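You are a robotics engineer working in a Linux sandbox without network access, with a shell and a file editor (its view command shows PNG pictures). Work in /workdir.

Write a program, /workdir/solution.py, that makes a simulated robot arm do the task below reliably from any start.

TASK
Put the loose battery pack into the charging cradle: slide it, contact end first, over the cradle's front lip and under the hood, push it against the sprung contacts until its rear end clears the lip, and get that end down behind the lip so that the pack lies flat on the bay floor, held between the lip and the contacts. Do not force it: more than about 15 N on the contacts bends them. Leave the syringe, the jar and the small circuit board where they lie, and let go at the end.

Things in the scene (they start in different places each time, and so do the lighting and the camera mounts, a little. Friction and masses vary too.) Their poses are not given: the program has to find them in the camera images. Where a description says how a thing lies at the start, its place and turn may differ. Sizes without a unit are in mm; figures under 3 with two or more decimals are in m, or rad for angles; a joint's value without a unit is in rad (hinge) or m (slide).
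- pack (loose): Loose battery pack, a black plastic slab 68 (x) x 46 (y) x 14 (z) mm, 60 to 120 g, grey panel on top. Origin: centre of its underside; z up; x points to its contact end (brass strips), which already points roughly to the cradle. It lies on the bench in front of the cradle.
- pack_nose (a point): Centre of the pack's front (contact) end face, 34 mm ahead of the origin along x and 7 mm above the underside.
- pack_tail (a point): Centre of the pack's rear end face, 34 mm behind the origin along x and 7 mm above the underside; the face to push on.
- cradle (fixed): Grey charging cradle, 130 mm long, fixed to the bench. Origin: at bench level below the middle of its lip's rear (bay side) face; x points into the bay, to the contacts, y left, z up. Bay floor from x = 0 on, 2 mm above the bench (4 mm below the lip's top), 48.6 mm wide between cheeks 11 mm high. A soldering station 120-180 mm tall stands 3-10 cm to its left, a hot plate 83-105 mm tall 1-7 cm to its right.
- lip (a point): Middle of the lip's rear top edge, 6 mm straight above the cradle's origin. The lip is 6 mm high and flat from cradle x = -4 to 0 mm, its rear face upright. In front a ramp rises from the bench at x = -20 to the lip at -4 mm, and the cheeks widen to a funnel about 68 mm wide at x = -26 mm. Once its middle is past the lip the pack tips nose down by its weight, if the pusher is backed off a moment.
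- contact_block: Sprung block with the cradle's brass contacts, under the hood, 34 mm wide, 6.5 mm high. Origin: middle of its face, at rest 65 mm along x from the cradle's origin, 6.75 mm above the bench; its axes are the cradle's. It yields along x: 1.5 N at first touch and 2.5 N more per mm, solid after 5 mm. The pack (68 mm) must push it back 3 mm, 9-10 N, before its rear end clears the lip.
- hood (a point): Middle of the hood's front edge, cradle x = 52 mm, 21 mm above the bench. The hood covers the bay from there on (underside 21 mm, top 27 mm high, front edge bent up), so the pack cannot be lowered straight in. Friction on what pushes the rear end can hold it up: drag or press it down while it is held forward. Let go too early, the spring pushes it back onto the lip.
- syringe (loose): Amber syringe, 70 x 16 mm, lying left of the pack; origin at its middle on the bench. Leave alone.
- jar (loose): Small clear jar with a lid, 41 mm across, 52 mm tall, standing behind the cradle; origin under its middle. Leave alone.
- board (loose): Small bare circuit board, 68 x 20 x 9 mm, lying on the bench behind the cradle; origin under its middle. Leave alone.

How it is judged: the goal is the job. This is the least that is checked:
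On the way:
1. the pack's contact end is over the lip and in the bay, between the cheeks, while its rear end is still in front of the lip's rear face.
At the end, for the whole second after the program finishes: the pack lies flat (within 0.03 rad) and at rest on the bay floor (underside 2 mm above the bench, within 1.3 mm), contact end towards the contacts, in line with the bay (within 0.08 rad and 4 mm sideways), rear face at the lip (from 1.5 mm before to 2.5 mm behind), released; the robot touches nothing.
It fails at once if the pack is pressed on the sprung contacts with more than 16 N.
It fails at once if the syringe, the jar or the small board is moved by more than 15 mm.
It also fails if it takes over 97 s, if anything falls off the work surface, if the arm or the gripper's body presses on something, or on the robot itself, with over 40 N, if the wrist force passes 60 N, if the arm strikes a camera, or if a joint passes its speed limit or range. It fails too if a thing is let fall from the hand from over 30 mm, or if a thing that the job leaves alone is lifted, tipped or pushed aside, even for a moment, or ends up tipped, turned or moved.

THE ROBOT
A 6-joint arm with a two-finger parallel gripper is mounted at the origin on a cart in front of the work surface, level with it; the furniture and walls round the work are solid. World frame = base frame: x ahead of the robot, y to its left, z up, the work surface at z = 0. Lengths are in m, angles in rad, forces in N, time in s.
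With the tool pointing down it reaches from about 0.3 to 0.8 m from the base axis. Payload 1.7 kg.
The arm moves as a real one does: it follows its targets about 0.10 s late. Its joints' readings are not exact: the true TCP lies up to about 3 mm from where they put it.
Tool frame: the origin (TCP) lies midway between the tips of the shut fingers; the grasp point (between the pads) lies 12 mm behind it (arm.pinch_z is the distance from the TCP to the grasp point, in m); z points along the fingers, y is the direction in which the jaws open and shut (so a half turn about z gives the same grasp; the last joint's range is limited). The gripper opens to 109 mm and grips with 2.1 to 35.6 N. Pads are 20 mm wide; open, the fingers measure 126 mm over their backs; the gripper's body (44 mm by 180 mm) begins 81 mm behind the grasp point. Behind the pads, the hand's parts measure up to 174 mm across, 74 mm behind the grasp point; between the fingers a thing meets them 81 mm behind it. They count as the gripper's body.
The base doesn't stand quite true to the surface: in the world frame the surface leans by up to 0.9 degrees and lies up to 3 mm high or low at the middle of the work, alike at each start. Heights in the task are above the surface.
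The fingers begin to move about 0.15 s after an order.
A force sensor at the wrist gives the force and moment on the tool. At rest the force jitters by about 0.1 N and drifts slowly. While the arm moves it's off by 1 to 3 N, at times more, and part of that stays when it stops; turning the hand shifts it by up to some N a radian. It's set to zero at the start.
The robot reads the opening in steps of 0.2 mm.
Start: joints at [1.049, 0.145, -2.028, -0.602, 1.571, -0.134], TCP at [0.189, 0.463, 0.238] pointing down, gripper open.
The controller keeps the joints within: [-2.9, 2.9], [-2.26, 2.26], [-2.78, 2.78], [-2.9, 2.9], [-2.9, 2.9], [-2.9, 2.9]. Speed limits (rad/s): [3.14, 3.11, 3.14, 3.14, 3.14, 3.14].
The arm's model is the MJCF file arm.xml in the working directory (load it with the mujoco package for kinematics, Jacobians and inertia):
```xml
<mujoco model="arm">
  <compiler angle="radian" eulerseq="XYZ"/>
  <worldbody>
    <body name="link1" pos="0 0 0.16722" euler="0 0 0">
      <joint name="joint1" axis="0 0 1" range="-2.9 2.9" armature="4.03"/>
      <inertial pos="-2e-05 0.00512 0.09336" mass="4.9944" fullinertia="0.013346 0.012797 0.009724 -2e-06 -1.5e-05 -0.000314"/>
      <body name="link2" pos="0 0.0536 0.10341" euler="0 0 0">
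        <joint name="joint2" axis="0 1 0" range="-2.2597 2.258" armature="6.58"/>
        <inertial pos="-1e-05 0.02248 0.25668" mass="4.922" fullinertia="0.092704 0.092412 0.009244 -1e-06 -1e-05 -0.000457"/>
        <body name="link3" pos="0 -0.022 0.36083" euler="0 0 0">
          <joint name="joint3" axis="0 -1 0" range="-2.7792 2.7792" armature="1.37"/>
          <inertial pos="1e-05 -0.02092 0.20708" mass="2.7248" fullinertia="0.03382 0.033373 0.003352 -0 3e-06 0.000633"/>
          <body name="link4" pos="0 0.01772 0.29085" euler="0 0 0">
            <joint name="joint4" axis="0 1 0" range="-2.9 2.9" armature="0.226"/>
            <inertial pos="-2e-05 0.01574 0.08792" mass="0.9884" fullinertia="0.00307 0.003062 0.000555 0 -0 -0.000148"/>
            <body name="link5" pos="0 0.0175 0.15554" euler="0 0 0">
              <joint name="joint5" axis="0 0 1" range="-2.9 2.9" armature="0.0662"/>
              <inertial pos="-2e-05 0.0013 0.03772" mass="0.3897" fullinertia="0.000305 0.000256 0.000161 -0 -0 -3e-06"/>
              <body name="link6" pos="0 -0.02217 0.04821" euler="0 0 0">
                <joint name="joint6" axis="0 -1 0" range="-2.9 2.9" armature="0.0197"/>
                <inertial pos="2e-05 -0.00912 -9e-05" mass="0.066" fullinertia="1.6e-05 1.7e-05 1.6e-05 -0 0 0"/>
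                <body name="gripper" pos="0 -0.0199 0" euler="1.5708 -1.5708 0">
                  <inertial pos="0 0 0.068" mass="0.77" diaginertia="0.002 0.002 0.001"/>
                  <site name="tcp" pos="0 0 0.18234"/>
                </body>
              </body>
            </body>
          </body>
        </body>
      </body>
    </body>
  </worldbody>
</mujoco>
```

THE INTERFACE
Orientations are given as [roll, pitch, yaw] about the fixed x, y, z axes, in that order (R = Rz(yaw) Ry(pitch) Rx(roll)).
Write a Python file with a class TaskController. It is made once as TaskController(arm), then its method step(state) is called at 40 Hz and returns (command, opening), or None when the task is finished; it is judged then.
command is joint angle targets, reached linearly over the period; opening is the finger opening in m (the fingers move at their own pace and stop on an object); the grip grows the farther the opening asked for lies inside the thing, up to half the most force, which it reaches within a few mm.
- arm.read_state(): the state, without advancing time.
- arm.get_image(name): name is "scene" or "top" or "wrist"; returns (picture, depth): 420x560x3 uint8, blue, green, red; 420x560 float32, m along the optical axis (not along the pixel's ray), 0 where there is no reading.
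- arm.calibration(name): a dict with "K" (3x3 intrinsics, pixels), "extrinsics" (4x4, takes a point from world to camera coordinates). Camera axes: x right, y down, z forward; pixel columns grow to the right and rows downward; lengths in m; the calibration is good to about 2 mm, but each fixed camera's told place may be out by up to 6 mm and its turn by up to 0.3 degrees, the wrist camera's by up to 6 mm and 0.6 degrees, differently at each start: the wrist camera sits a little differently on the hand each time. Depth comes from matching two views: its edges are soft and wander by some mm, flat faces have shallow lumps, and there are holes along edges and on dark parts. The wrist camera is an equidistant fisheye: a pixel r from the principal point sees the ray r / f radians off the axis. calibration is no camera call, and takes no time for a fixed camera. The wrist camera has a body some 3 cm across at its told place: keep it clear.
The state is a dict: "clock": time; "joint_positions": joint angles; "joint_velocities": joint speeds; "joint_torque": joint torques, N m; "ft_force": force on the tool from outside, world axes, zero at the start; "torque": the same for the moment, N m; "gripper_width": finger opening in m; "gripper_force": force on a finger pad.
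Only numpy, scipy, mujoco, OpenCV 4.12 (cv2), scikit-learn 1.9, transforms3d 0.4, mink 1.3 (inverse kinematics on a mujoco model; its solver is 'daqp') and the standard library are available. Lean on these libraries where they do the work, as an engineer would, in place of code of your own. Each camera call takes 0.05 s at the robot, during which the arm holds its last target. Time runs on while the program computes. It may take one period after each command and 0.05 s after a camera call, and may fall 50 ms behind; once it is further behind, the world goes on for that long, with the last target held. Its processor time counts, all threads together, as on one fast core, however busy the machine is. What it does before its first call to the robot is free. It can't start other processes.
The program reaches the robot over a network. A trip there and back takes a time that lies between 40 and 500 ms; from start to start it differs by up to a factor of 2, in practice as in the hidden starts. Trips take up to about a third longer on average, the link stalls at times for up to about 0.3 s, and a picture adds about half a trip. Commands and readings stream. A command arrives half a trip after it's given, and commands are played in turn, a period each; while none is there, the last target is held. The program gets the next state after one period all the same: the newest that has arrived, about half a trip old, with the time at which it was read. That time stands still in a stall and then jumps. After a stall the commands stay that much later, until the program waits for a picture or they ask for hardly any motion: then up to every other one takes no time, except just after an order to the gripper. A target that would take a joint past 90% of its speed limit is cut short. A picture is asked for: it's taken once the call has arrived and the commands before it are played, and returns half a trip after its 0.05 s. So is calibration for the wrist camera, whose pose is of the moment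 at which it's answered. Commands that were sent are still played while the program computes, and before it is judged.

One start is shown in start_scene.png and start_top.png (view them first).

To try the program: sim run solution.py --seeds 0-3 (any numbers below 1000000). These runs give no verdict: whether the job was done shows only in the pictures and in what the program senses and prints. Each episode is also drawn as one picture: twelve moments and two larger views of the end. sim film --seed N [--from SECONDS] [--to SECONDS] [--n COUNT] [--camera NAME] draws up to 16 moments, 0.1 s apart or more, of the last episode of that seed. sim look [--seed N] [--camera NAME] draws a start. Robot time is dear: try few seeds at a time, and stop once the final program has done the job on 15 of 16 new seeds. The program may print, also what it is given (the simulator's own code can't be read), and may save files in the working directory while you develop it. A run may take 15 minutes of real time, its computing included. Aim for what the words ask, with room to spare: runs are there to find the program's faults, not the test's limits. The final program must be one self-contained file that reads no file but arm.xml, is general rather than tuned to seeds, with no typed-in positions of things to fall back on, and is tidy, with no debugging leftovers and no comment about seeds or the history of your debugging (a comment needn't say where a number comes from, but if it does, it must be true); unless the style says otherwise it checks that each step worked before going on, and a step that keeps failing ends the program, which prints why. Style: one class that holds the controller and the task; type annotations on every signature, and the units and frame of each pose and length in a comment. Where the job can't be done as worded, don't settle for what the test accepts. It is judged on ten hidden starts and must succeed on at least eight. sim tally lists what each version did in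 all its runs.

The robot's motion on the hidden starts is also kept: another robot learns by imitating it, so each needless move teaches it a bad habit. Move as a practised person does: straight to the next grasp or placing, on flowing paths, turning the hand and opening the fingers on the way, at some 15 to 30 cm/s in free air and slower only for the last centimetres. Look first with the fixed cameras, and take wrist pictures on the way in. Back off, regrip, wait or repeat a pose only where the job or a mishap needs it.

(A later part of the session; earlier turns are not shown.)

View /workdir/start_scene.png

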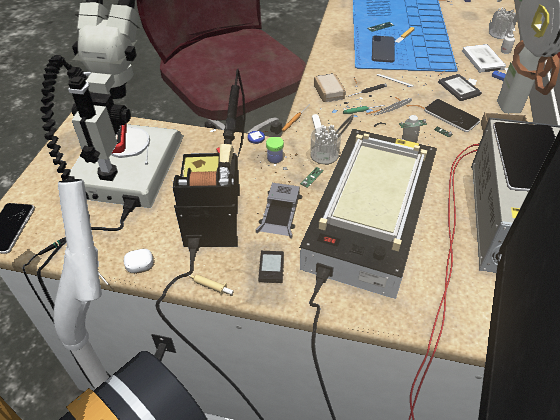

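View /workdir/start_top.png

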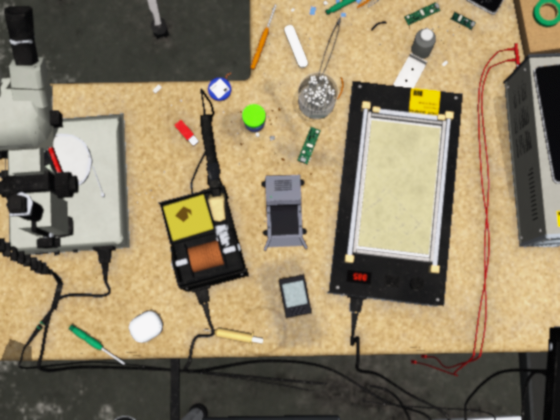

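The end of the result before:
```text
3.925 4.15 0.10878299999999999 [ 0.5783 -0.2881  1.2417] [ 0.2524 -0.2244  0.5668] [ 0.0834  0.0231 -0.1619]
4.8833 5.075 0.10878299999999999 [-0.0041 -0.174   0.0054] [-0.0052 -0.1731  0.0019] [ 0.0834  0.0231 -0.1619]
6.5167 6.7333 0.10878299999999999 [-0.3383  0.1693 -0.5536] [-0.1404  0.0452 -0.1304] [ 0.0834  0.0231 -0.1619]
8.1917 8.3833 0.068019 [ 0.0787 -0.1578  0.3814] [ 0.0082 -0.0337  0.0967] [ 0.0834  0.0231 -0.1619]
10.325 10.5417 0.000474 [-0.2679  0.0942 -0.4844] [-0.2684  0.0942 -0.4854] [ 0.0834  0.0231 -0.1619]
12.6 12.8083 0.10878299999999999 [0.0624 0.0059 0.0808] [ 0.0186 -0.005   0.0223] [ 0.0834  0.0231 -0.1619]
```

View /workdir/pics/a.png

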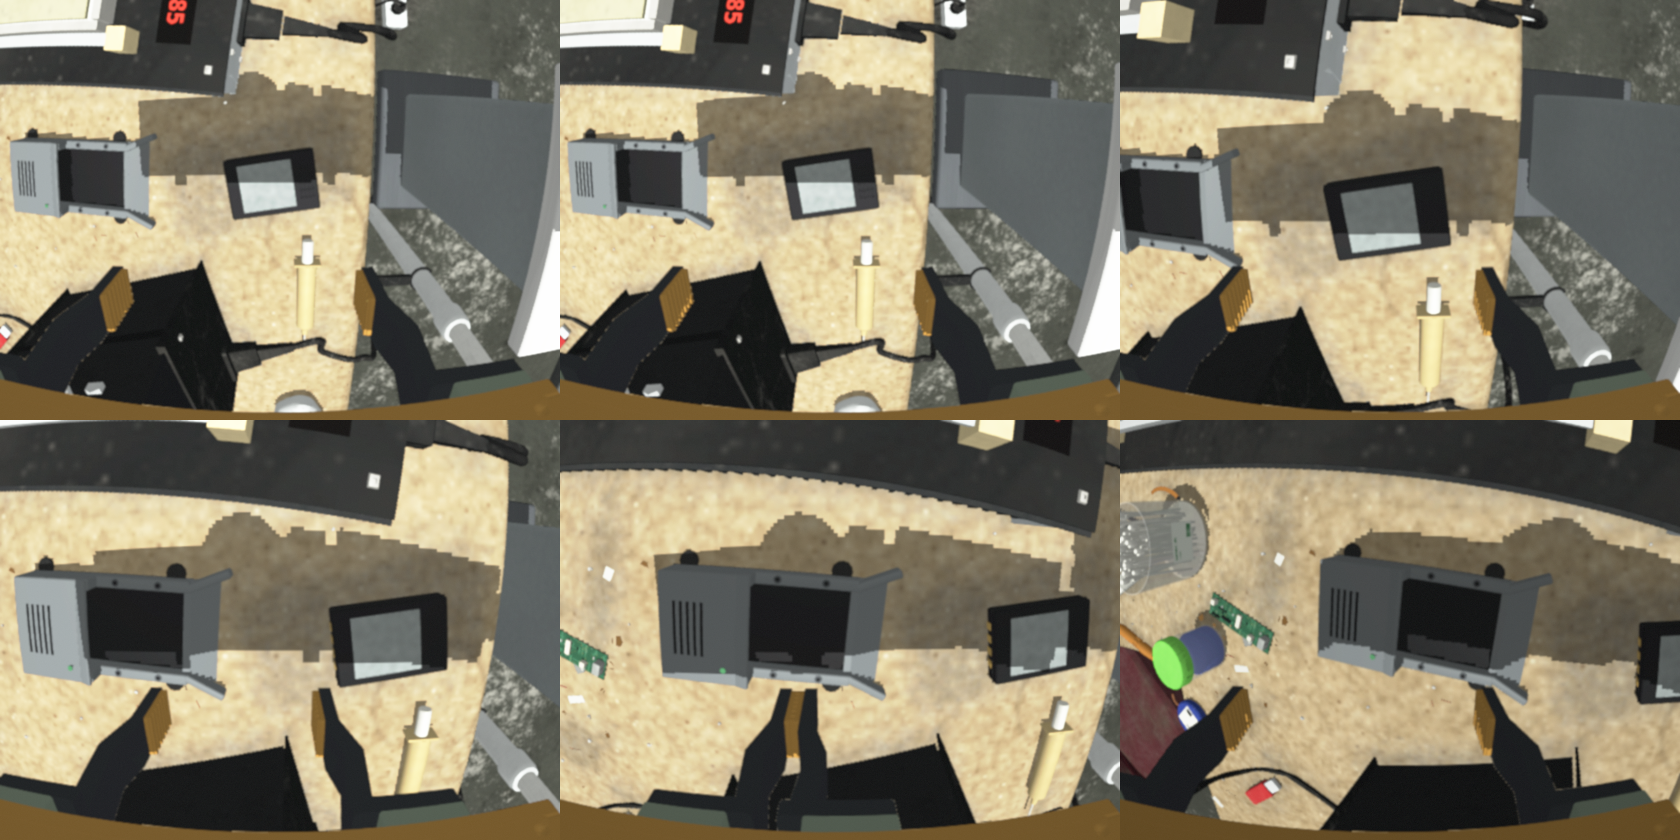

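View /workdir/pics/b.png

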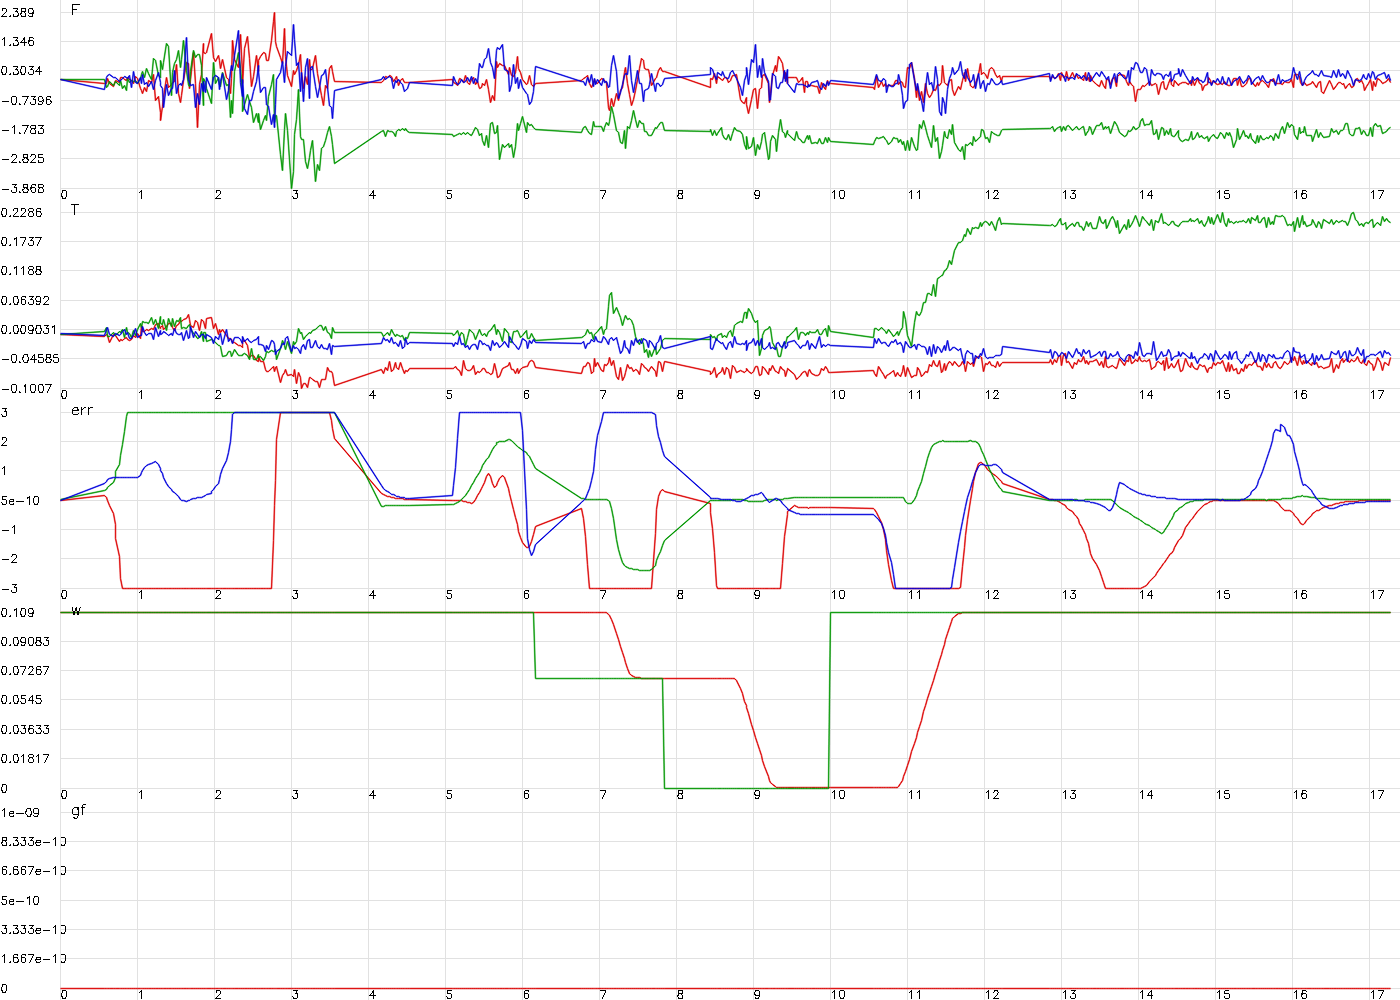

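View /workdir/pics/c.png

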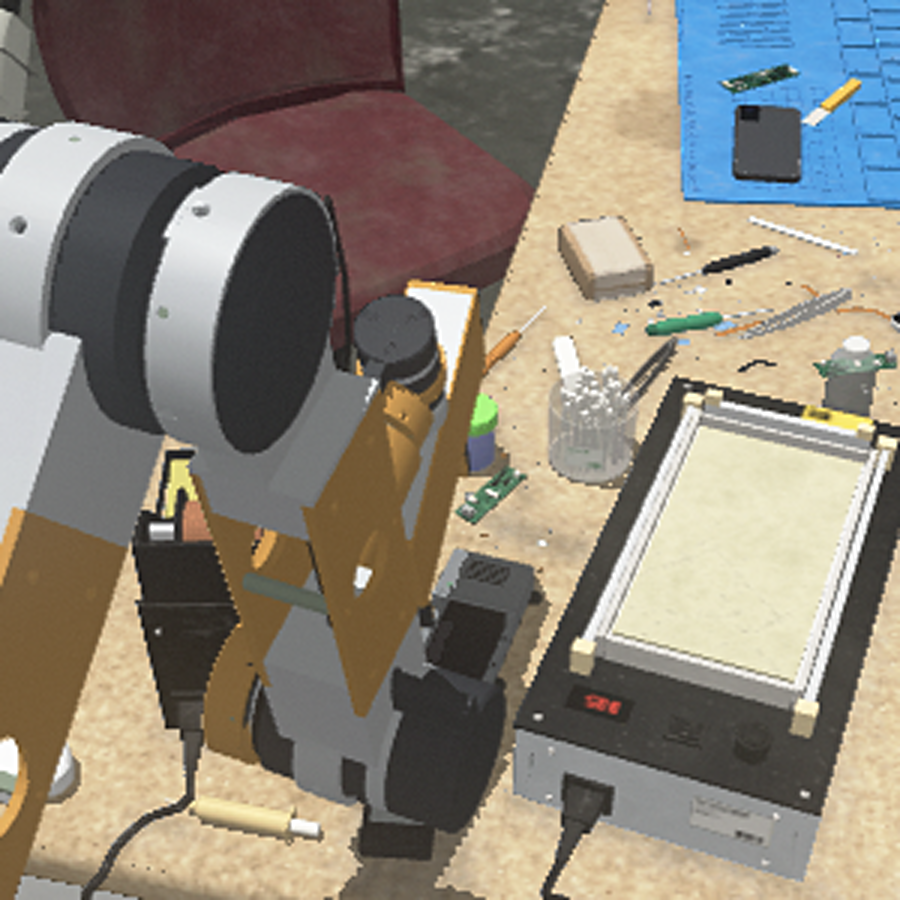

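```bash
cd /workdir; cat > dev/v4.py <<'E'
import numpy as np, pickle, cv2
log,pics=pickle.load(open('data/p1_-210.pkl','rb'))
w=[p for p in pics if p['name']=='wrist']
def z(im,u0,u1,v0,v1,f=5,g=.6):
    x=cv2.resize(im[v0:v1,u0:u1],None,fx=f,fy=f,interpolation=cv2.INTER_CUBIC);return (255*(x/255.)**g).astype(np.uint8)
cv2.imwrite('pics/a.png',np.vstack([z(w[3]['im'][0],0,280,130,290),z(w[4]['im'][0],80,360,120,290)]))
cv2.imwrite('pics/b.png',np.vstack([z(w[2]['im'][0],80,400,150,350),z(w[3]['im'][0],130,450,160,350)]))
h=[cv2.applyColorMap(np.clip((p['im'][1]-.1)/.2*255,0,255).astype(np.uint8),cv2.COLORMAP_TURBO) for p in w[2:4]]
cv2.imwrite('pics/c.png',np.hstack(h))
E
python dev/v4.py
```

View /workdir/pics/a.png

View /workdir/pics/b.png

View /workdir/pics/c.png

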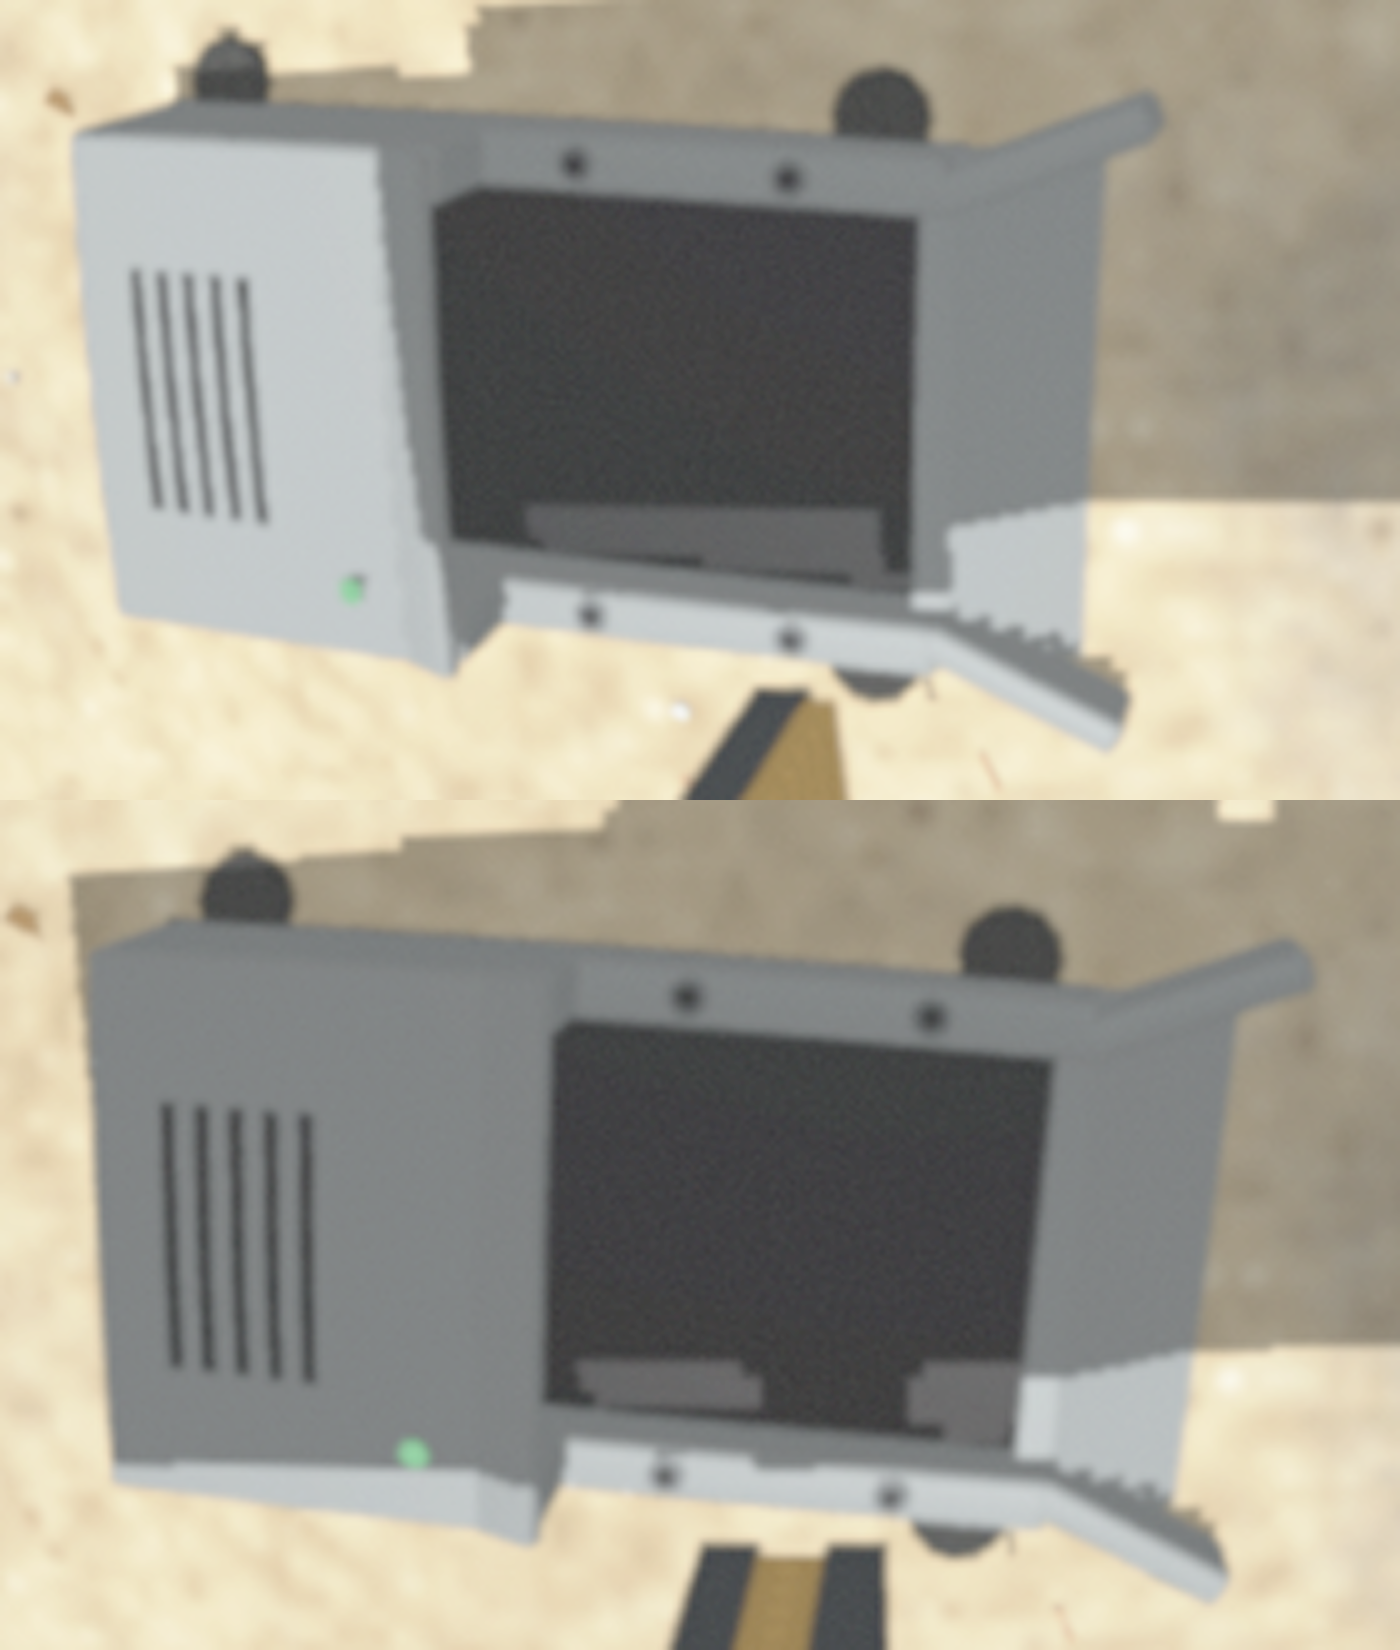

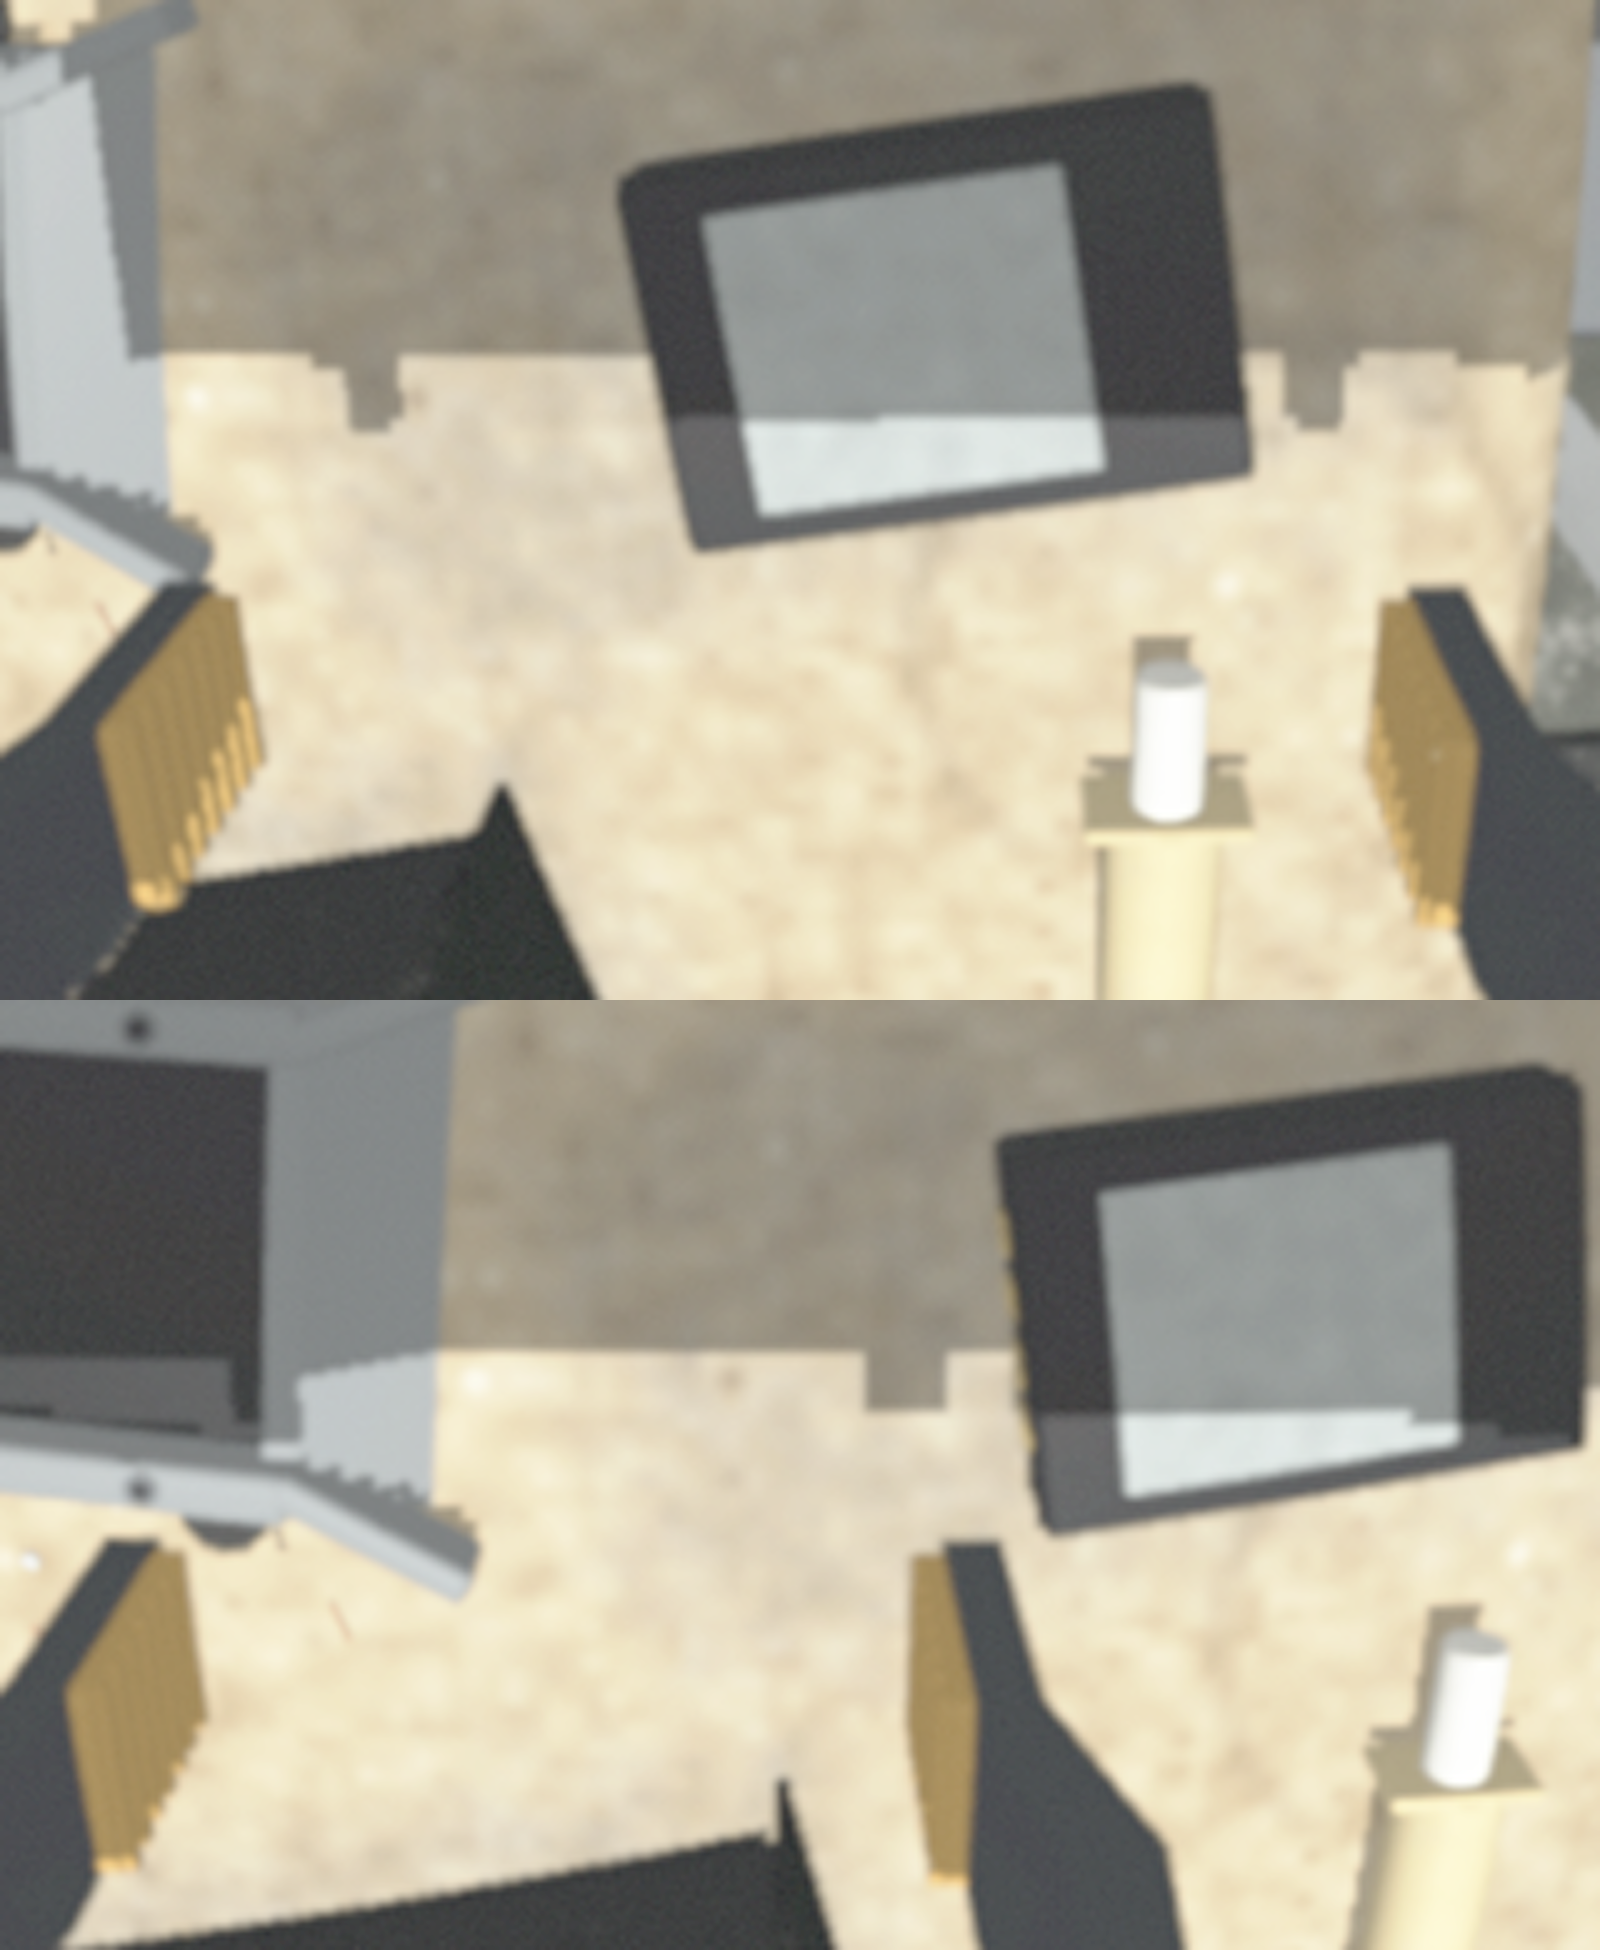

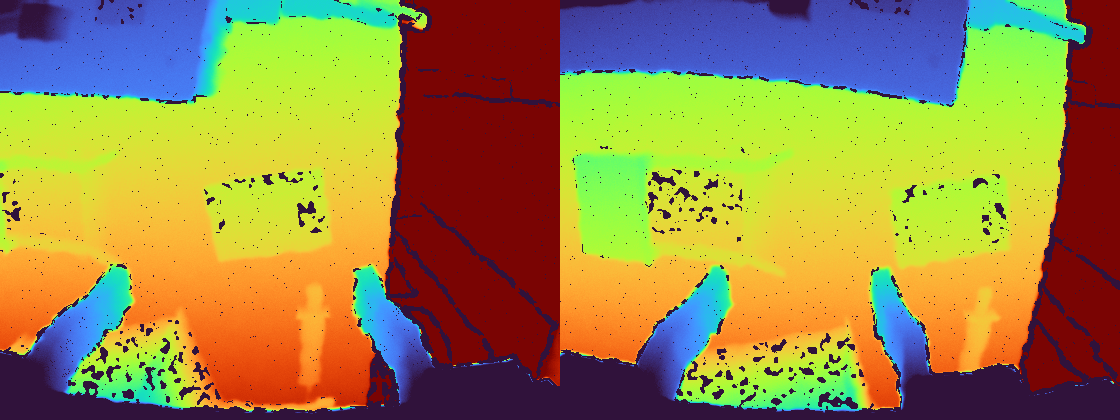

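```bash
cd /workdir; cat > dev/common.py <<'E'
import numpy as np, pickle, cv2, mujoco, glob
from scipy.spatial.transform import Rotation as Rot
np.set_printoptions(precision=4,suppress=True,linewidth=160)
m=mujoco.MjModel.from_xml_path('/workdir/arm.xml');dd=mujoco.MjData(m)
def fk(q):
    dd.qpos[:]=q;mujoco.mj_kinematics(m,dd);T=np.eye(4);T[:3,:3]=dd.site_xmat[0].reshape(3,3);T[:3,3]=dd.site_xpos[0];return T
def rays(uv,K):
    x=(np.asarray(uv,float)-K[:2,2])/K[0,0];r=np.linalg.norm(x,axis=-1,keepdims=True)+1e-12
    return np.concatenate([x/r*np.tan(r),np.ones_like(r)],-1)
def proj(P,K):
    r=np.linalg.norm(P[...,:2],axis=-1,keepdims=True)+1e-12
    return P[...,:2]/r*np.arctan2(r,P[...,2:])*K[0,0]+K[:2,2]
def tf(T,P): return np.asarray(P)@T[:3,:3].T+T[:3,3]
UV=np.stack(np.meshgrid(np.arange(560),np.arange(420)),-1)
E
cat > dev/v5.py <<'E'
exec(open('dev/common.py').read())
log,pics=pickle.load(open('data/p1_-210.pkl','rb'))
w=[p for p in pics if p['name']=='wrist']
out=[]
for p in w:
    K=p['cal']['K'];T=np.linalg.inv(p['cal']['extrinsics']);im,dep=p['im']
    P=tf(T,rays(UV,K)*dep[...,None]);ok=(dep>0)&(abs(P[...,2])<.012);Q=P[ok]
    k=np.ones(len(Q),bool);A=np.c_[Q[:,:2]-[.5,0],np.ones(len(Q))]
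    for th in (.005,.003,.002,.0015,.0015):
        c=np.linalg.lstsq(A[k],Q[k,2],rcond=None)[0];k=abs(A@c-Q[:,2])<th
    print(c*1e3,np.std((A@c-Q[:,2])[k])*1e3,k.mean())
    r=P[...,2]-(P[...,:2]-[.5,0])@c[:2]-c[2]
    out.append(cv2.applyColorMap(np.clip((r+.003)/.02*255,0,255).astype(np.uint8),cv2.COLORMAP_TURBO))
cv2.imwrite('pics/a.png',np.vstack([np.hstack(out[:3]),np.hstack(out[3:])]))
# finger cloud in tool frame
out=[]
for f in sorted(glob.glob('data/p0_*')):
    d=pickle.load(open(f,'rb'));out.append(cv2.resize(d['wrist'][0][240:400,0:480],None,fx=2,fy=2,interpolation=cv2.INTER_CUBIC))
    print(d['wrist_cal']['K'][[0,0,1],[0,2,2]])
cv2.imwrite('pics/b.png',np.vstack(out))
img=np.full((800,1500,3),255,np.uint8)
for p,col in zip(w[2:5],[(0,0,255),(0,160,0),(255,0,0)]):
    T=np.linalg.inv(fk(p['s1']['joint_positions']))@np.linalg.inv(p['cal']['extrinsics']);im,dep=p['im']
    P=tf(T,rays(UV,K)*dep[...,None])[dep>0];P=P[(P[:,2]<.01)&(abs(P[:,0])<.04)]
    for q in P: 
        cv2.circle(img,(int(550+q[1]*6000),int(720+q[2]*6000)),0,col);cv2.circle(img,(int(1250+q[0]*6000),int(720+q[2]*6000)),0,col)
for g in range(-120,121,10):
    cv2.line(img,(0,720+g*6),(1500,720+g*6),(200,)*3 if g else (0,0,0));
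    if abs(g)<=90:cv2.line(img,(550+g*6,0),(550+g*6,800),(200,)*3 if g else (0,0,0))
    if abs(g)<=20:cv2.line(img,(1250+g*6,0),(1250+g*6,800),(200,)*3 if g else (0,0,0))
cv2.imwrite('pics/c.png',img)
E
python dev/v5.py
```

View /workdir/pics/a.png

View /workdir/pics/b.png

View /workdir/pics/c.png

```text
[ 7.6061 -0.9442 -0.0538] 0.6766402220495548 0.7987065846599132
[ 8.9577 -1.2677  1.0757] 0.6776556617489417 0.8072702331961591
[12.3174 -1.6329  2.4499] 0.6466419897236895 0.8428033789450001
[ 7.5719 -1.0099 -0.4294] 0.6401699215289006 0.8062555445274965
[ 8.3453 -1.4942 -0.6747] 0.6324213797406911 0.8219976850672277
[ 7.8715 -0.2504 -2.0506] 0.653073134487805 0.7909456925961214
[385.4673 281.2566 210.2334]
[385.4673 281.2566 210.2334]
[385.4673 281.2566 210.2334]
[385.4673 281.2566 210.2334]
```

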